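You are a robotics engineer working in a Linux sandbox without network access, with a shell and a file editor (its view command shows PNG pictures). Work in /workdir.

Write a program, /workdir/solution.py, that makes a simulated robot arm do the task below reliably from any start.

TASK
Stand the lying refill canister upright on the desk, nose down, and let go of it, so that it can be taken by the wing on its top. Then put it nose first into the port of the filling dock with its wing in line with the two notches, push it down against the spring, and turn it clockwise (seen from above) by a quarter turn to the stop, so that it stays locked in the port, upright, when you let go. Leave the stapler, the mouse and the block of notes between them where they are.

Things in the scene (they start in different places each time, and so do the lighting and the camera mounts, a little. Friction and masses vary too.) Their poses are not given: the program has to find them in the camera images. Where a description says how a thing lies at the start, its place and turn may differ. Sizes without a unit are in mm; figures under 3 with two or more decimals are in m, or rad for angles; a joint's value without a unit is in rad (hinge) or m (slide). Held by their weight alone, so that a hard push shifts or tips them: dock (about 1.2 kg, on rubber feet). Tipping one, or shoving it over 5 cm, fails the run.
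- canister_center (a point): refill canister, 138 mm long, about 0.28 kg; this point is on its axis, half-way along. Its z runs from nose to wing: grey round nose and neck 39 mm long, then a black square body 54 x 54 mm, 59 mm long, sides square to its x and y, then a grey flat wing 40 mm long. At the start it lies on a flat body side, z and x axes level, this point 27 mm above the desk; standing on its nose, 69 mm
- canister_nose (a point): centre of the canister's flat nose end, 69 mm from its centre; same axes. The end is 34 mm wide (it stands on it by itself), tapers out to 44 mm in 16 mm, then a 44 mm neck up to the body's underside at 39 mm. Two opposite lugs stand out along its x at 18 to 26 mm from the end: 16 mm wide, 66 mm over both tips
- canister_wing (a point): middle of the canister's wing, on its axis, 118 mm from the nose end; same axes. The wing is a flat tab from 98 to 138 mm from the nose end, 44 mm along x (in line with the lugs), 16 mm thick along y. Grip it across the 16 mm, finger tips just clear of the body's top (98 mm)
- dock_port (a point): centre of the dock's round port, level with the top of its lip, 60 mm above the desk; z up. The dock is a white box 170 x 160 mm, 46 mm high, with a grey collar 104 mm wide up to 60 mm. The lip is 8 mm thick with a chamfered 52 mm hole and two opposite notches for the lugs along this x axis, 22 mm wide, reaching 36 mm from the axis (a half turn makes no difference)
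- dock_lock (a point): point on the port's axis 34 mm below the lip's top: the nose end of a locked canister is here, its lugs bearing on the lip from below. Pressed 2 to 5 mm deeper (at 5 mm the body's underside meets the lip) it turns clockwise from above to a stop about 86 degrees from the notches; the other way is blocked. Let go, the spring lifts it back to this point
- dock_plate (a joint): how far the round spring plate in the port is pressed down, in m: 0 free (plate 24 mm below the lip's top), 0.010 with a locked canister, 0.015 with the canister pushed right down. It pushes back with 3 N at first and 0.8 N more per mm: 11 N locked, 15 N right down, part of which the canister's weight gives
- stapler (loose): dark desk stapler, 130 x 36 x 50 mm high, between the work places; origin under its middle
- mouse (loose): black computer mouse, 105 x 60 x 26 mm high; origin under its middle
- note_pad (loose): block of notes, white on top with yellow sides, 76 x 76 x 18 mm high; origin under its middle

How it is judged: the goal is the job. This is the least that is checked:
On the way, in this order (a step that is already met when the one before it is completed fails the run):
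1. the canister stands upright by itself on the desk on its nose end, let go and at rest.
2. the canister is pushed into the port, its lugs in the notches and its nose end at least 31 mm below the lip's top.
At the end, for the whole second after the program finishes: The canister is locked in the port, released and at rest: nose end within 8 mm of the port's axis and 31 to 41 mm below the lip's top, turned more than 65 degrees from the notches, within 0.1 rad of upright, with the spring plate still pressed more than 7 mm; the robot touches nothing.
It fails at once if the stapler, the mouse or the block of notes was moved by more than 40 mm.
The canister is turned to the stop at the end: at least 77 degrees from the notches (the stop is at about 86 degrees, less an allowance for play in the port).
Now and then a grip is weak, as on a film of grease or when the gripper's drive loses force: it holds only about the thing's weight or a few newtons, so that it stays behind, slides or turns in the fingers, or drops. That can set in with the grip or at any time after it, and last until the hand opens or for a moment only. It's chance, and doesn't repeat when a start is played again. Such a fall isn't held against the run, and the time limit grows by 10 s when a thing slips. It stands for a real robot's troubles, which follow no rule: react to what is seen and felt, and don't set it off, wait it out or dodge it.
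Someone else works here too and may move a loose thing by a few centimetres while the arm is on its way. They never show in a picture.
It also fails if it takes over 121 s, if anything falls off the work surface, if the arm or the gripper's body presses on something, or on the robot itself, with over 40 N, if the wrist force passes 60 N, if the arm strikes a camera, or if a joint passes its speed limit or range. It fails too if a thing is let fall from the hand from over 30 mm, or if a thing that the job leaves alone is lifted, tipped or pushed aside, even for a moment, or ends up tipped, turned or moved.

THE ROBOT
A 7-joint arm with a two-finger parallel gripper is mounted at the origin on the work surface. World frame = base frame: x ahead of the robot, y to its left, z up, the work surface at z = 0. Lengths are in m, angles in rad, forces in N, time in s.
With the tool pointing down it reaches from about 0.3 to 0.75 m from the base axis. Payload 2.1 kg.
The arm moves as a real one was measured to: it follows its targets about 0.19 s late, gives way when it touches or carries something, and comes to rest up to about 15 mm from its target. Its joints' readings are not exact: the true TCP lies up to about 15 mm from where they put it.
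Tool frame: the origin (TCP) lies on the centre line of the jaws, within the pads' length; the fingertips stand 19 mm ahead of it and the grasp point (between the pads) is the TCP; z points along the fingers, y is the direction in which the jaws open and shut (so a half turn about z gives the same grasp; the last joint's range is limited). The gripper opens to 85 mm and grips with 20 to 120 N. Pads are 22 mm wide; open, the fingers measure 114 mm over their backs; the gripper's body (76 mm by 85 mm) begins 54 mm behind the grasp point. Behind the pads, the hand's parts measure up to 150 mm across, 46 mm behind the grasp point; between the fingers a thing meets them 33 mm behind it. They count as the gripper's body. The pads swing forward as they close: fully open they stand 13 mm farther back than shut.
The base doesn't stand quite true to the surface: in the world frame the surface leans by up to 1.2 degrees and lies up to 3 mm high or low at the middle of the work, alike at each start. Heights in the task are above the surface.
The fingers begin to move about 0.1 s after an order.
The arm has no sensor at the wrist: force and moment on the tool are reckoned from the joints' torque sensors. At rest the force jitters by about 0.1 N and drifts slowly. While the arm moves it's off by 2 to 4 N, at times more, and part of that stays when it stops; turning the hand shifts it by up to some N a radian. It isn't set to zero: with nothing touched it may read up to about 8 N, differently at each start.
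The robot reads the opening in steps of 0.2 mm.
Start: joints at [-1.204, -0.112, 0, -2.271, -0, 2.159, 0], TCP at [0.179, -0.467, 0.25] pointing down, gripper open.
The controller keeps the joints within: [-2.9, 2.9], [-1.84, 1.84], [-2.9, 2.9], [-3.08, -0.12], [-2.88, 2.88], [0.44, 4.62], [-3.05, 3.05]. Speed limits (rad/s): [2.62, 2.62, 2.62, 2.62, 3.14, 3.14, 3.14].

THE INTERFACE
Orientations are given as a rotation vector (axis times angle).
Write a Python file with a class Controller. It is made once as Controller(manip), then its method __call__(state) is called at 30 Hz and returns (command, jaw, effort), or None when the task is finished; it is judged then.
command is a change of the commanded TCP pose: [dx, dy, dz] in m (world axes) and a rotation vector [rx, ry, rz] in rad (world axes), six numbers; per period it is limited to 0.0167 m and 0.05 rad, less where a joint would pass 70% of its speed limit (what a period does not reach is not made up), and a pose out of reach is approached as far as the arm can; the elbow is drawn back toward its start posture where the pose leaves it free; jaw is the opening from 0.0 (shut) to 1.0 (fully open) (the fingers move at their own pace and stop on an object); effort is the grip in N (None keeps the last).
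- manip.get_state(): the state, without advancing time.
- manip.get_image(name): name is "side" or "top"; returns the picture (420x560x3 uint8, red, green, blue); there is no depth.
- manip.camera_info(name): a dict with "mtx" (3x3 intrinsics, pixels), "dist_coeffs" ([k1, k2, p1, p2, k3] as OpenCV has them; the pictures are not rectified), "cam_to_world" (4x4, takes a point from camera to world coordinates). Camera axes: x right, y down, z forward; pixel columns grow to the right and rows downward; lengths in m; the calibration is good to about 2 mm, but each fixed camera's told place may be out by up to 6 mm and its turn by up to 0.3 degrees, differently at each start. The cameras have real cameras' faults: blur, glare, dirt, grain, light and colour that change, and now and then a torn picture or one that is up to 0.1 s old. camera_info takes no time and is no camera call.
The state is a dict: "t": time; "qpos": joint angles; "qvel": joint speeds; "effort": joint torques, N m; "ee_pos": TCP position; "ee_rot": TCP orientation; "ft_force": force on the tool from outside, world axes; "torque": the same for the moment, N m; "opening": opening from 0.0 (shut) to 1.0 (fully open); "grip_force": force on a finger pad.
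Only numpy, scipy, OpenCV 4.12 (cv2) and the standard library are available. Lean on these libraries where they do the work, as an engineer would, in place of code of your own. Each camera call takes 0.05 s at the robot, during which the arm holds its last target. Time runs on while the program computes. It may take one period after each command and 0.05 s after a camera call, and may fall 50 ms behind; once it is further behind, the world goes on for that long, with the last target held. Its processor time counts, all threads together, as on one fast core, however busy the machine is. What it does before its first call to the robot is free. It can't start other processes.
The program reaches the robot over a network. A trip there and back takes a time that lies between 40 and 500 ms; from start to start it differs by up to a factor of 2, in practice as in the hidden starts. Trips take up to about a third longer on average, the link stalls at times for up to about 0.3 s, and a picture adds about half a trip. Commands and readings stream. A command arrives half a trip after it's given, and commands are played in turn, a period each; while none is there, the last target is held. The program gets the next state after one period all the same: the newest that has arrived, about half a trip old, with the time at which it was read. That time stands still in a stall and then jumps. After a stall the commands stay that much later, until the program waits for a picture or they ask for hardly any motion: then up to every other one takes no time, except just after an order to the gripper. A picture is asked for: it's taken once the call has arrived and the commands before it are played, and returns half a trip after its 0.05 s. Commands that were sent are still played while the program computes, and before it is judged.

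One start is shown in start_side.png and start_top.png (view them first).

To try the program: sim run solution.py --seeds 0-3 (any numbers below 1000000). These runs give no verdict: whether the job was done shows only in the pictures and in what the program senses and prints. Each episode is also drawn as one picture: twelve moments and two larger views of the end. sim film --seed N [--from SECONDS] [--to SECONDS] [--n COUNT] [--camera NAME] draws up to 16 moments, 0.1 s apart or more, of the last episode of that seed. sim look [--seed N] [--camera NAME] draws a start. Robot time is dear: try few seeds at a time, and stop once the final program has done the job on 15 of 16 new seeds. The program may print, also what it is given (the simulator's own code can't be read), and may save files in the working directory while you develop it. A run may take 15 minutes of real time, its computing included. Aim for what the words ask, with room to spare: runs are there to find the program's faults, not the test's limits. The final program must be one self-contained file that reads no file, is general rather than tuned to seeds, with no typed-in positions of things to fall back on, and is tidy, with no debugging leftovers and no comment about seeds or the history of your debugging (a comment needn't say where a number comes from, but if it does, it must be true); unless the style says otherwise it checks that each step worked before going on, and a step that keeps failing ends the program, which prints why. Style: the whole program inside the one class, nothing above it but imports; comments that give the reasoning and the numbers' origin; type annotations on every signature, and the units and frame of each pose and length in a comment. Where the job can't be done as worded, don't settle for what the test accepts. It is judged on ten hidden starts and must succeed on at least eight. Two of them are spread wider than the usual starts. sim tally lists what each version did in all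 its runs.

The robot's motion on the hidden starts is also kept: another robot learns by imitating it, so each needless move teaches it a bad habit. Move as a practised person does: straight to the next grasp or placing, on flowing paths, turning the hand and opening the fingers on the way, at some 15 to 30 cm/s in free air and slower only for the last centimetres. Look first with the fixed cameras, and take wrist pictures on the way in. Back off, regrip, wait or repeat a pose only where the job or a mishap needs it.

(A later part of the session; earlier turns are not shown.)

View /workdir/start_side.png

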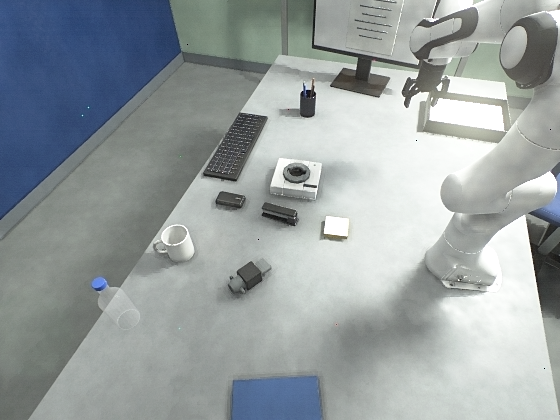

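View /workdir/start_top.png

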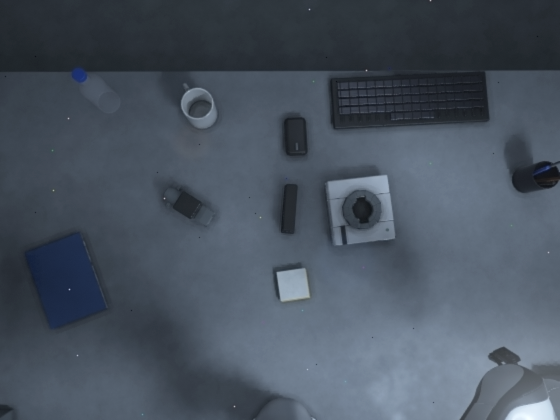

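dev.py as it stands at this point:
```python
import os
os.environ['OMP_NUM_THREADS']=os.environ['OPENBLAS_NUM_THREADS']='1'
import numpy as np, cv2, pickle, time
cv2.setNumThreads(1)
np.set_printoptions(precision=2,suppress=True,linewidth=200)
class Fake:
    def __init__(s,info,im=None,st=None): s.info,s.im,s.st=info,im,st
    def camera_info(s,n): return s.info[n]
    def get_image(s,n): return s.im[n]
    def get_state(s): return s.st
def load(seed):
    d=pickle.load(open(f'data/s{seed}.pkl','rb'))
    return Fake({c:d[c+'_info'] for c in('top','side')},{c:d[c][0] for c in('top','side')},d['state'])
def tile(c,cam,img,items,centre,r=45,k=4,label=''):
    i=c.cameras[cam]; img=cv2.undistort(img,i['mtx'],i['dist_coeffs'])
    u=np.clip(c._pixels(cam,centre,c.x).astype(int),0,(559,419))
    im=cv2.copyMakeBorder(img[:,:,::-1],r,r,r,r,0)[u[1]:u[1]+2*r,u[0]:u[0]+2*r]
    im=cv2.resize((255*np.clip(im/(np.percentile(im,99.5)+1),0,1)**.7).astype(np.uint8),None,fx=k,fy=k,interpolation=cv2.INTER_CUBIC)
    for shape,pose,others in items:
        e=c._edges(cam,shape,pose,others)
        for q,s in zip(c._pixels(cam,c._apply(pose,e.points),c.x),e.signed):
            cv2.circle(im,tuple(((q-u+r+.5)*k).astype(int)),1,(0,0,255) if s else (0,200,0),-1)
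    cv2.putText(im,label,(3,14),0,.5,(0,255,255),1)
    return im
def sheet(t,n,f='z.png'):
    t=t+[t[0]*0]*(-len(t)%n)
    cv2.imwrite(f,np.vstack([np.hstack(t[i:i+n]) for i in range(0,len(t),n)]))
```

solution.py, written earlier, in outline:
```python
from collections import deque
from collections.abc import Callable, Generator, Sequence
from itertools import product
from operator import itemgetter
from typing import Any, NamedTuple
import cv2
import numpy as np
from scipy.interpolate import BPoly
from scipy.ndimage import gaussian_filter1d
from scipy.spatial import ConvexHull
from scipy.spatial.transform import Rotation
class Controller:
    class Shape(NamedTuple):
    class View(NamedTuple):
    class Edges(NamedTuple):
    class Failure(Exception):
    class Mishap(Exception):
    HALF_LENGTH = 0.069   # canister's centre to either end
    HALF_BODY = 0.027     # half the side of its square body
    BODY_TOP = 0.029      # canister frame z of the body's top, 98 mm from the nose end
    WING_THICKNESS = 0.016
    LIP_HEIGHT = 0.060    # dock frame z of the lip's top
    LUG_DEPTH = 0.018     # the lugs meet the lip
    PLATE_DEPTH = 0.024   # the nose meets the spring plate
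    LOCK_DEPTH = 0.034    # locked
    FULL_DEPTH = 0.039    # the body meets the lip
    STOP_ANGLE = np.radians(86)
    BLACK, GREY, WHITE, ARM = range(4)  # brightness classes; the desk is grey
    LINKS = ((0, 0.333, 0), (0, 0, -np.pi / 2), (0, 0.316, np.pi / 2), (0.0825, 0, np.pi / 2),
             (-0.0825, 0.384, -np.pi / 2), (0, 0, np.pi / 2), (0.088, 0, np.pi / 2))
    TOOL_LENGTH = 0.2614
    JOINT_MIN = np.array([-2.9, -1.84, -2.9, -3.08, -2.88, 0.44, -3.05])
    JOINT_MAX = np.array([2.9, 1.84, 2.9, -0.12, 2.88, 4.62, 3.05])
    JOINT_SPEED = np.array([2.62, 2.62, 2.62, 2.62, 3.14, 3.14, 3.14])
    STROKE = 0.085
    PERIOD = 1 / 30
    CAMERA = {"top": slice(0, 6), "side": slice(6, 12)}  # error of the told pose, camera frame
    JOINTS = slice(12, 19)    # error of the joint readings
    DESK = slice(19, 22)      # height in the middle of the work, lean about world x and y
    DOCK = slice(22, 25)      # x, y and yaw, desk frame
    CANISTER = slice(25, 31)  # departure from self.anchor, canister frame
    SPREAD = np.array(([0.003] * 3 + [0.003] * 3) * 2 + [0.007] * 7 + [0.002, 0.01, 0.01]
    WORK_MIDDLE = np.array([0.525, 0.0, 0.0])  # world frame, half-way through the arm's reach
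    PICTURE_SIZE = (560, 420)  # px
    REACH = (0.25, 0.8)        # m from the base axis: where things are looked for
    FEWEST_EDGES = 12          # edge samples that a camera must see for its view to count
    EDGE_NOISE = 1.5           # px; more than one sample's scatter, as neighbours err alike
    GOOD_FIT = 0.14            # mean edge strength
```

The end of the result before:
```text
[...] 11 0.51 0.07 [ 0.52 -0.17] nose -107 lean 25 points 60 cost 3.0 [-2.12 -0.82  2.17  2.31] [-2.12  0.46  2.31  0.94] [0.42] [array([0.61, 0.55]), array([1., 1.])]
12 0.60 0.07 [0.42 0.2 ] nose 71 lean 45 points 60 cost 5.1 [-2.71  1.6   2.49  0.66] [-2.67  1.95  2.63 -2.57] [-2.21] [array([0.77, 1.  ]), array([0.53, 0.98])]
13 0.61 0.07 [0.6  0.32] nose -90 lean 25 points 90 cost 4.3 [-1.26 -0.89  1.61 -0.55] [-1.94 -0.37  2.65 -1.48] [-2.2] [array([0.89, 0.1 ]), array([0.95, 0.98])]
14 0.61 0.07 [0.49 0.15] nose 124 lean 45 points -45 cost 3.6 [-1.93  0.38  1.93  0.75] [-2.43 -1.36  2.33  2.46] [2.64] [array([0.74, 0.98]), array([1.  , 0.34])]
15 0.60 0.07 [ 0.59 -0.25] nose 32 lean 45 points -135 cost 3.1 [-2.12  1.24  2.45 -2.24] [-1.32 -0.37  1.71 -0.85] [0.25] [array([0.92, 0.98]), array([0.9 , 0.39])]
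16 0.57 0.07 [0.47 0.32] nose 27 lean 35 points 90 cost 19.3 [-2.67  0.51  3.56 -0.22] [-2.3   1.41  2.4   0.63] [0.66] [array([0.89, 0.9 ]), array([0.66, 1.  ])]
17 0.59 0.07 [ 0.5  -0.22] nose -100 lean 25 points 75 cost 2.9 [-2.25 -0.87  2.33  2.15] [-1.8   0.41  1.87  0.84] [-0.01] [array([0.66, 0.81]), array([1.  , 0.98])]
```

```bash
cd /workdir; cat > t9.py <<'E'
from dev import *
from solution import Controller as C
d=pickle.load(open('data/e1_482897.pkl','rb'));L=d['log']
P=[C._pose(p,r) for _,p,r,_ in L];Q=np.array([s['qpos'] for s,*_ in L])
def jac(q):
    l=C._links(q);a=l[:7,:3,2];return np.c_[np.cross(a,l[7,:3,3]-l[:7,:3,3]),a].T,l[7]
q0=np.array([-1.204, -0.112, 0, -2.271, -0, 2.159, 0])
def sim(g,w,lam=1e-4):
    q=q0.copy();out=[q]
    for a,b in zip(P,P[1:]):
        J,T=jac(q);tg=C._stepped(T,C._step(a,b));qn=q.copy()
        for it in range(3):
            J,T=jac(qn);pull=g*w*(q0-qn)*(it==0)
            qn=qn+pull+J.T@np.linalg.solve(J@J.T+lam*np.eye(6),C._step(T,tg)-J@pull)
        dq=qn-q;q=q+dq/max(1,(abs(dq)/(0.7*C.JOINT_SPEED/30)).max());out.append(q)
    return np.array(out)
for name,w in(('q3',np.eye(7)[2]),('all',np.ones(7)),('not1',1-np.eye(7)[0]),('not17',np.array([0,1,1,1,1,1,0]))):
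  for g in(.01,.02,.033,.05,.1):
    o=sim(g,w);e=o[:-16]-Q[16:];print(name,g,np.sqrt((e**2).mean(0)),(C._links(o[-1])[7]-P[-1])[:3,3]*1e3)
E
python3 t9.py
```

```text
q3 0.01 [0.15 0.04 0.16 0.05 0.08 0.05 0.1 ] [  18.32 -107.45   -0.72]
q3 0.02 [0.08 0.04 0.07 0.05 0.08 0.04 0.1 ] [  18.31 -114.32   -0.92]
q3 0.033 [0.08 0.04 0.08 0.05 0.08 0.04 0.11] [  18.38 -117.4    -0.99]
q3 0.05 [0.1  0.04 0.1  0.05 0.08 0.05 0.11] [  18.45 -119.42   -1.03]
q3 0.1 [0.13 0.04 0.13 0.05 0.08 0.05 0.11] [  18.54 -122.19   -1.09]
all 0.01 [0.5  0.06 0.56 0.06 0.15 0.1  0.16] [ 18.89 -91.38  -0.1 ]
all 0.02 [0.48 0.06 0.54 0.06 0.14 0.09 0.15] [ 18.98 -93.02  -0.14]
all 0.033 [0.48 0.06 0.53 0.06 0.14 0.09 0.15] [ 19.03 -93.25  -0.12]
all 0.05 [0.48 0.06 0.53 0.06 0.14 0.09 0.15] [ 19.05 -92.71  -0.08]
all 0.1 [0.48 0.06 0.53 0.06 0.14 0.09 0.16] [ 19.03 -91.33  -0.  ]
not1 0.01 [0.1  0.04 0.1  0.05 0.08 0.04 0.1 ] [  18.35 -109.62   -0.76]
not1 0.02 [0.07 0.04 0.06 0.05 0.08 0.04 0.11] [  18.49 -116.38   -0.93]
not1 0.033 [0.11 0.04 0.1  0.05 0.08 0.05 0.11] [  18.64 -120.03   -1.01]
not1 0.05 [0.14 0.04 0.13 0.05 0.09 0.05 0.11] [  18.76 -122.94   -1.1 ]
not1 0.1 [0.18 0.04 0.17 0.05 0.09 0.05 0.11] [  18.81 -125.44   -1.27]
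not17 0.01 [0.11 0.04 0.13 0.05 0.08 0.05 0.1 ] [  18.17 -103.73   -0.61]
not17 0.02 [0.02 0.04 0.02 0.05 0.08 0.04 0.1 ] [  18.17 -108.76   -0.74]
not17 0.033 [0.06 0.04 0.05 0.05 0.08 0.04 0.1 ] [  18.29 -112.68   -0.84]
not17 0.05 [0.09 0.04 0.09 0.05 0.08 0.05 0.11] [  18.41 -115.87   -0.92]
not17 0.1 [0.14 0.04 0.14 0.05 0.08 0.05 0.11] [  18.51 -119.71   -1.04]
```

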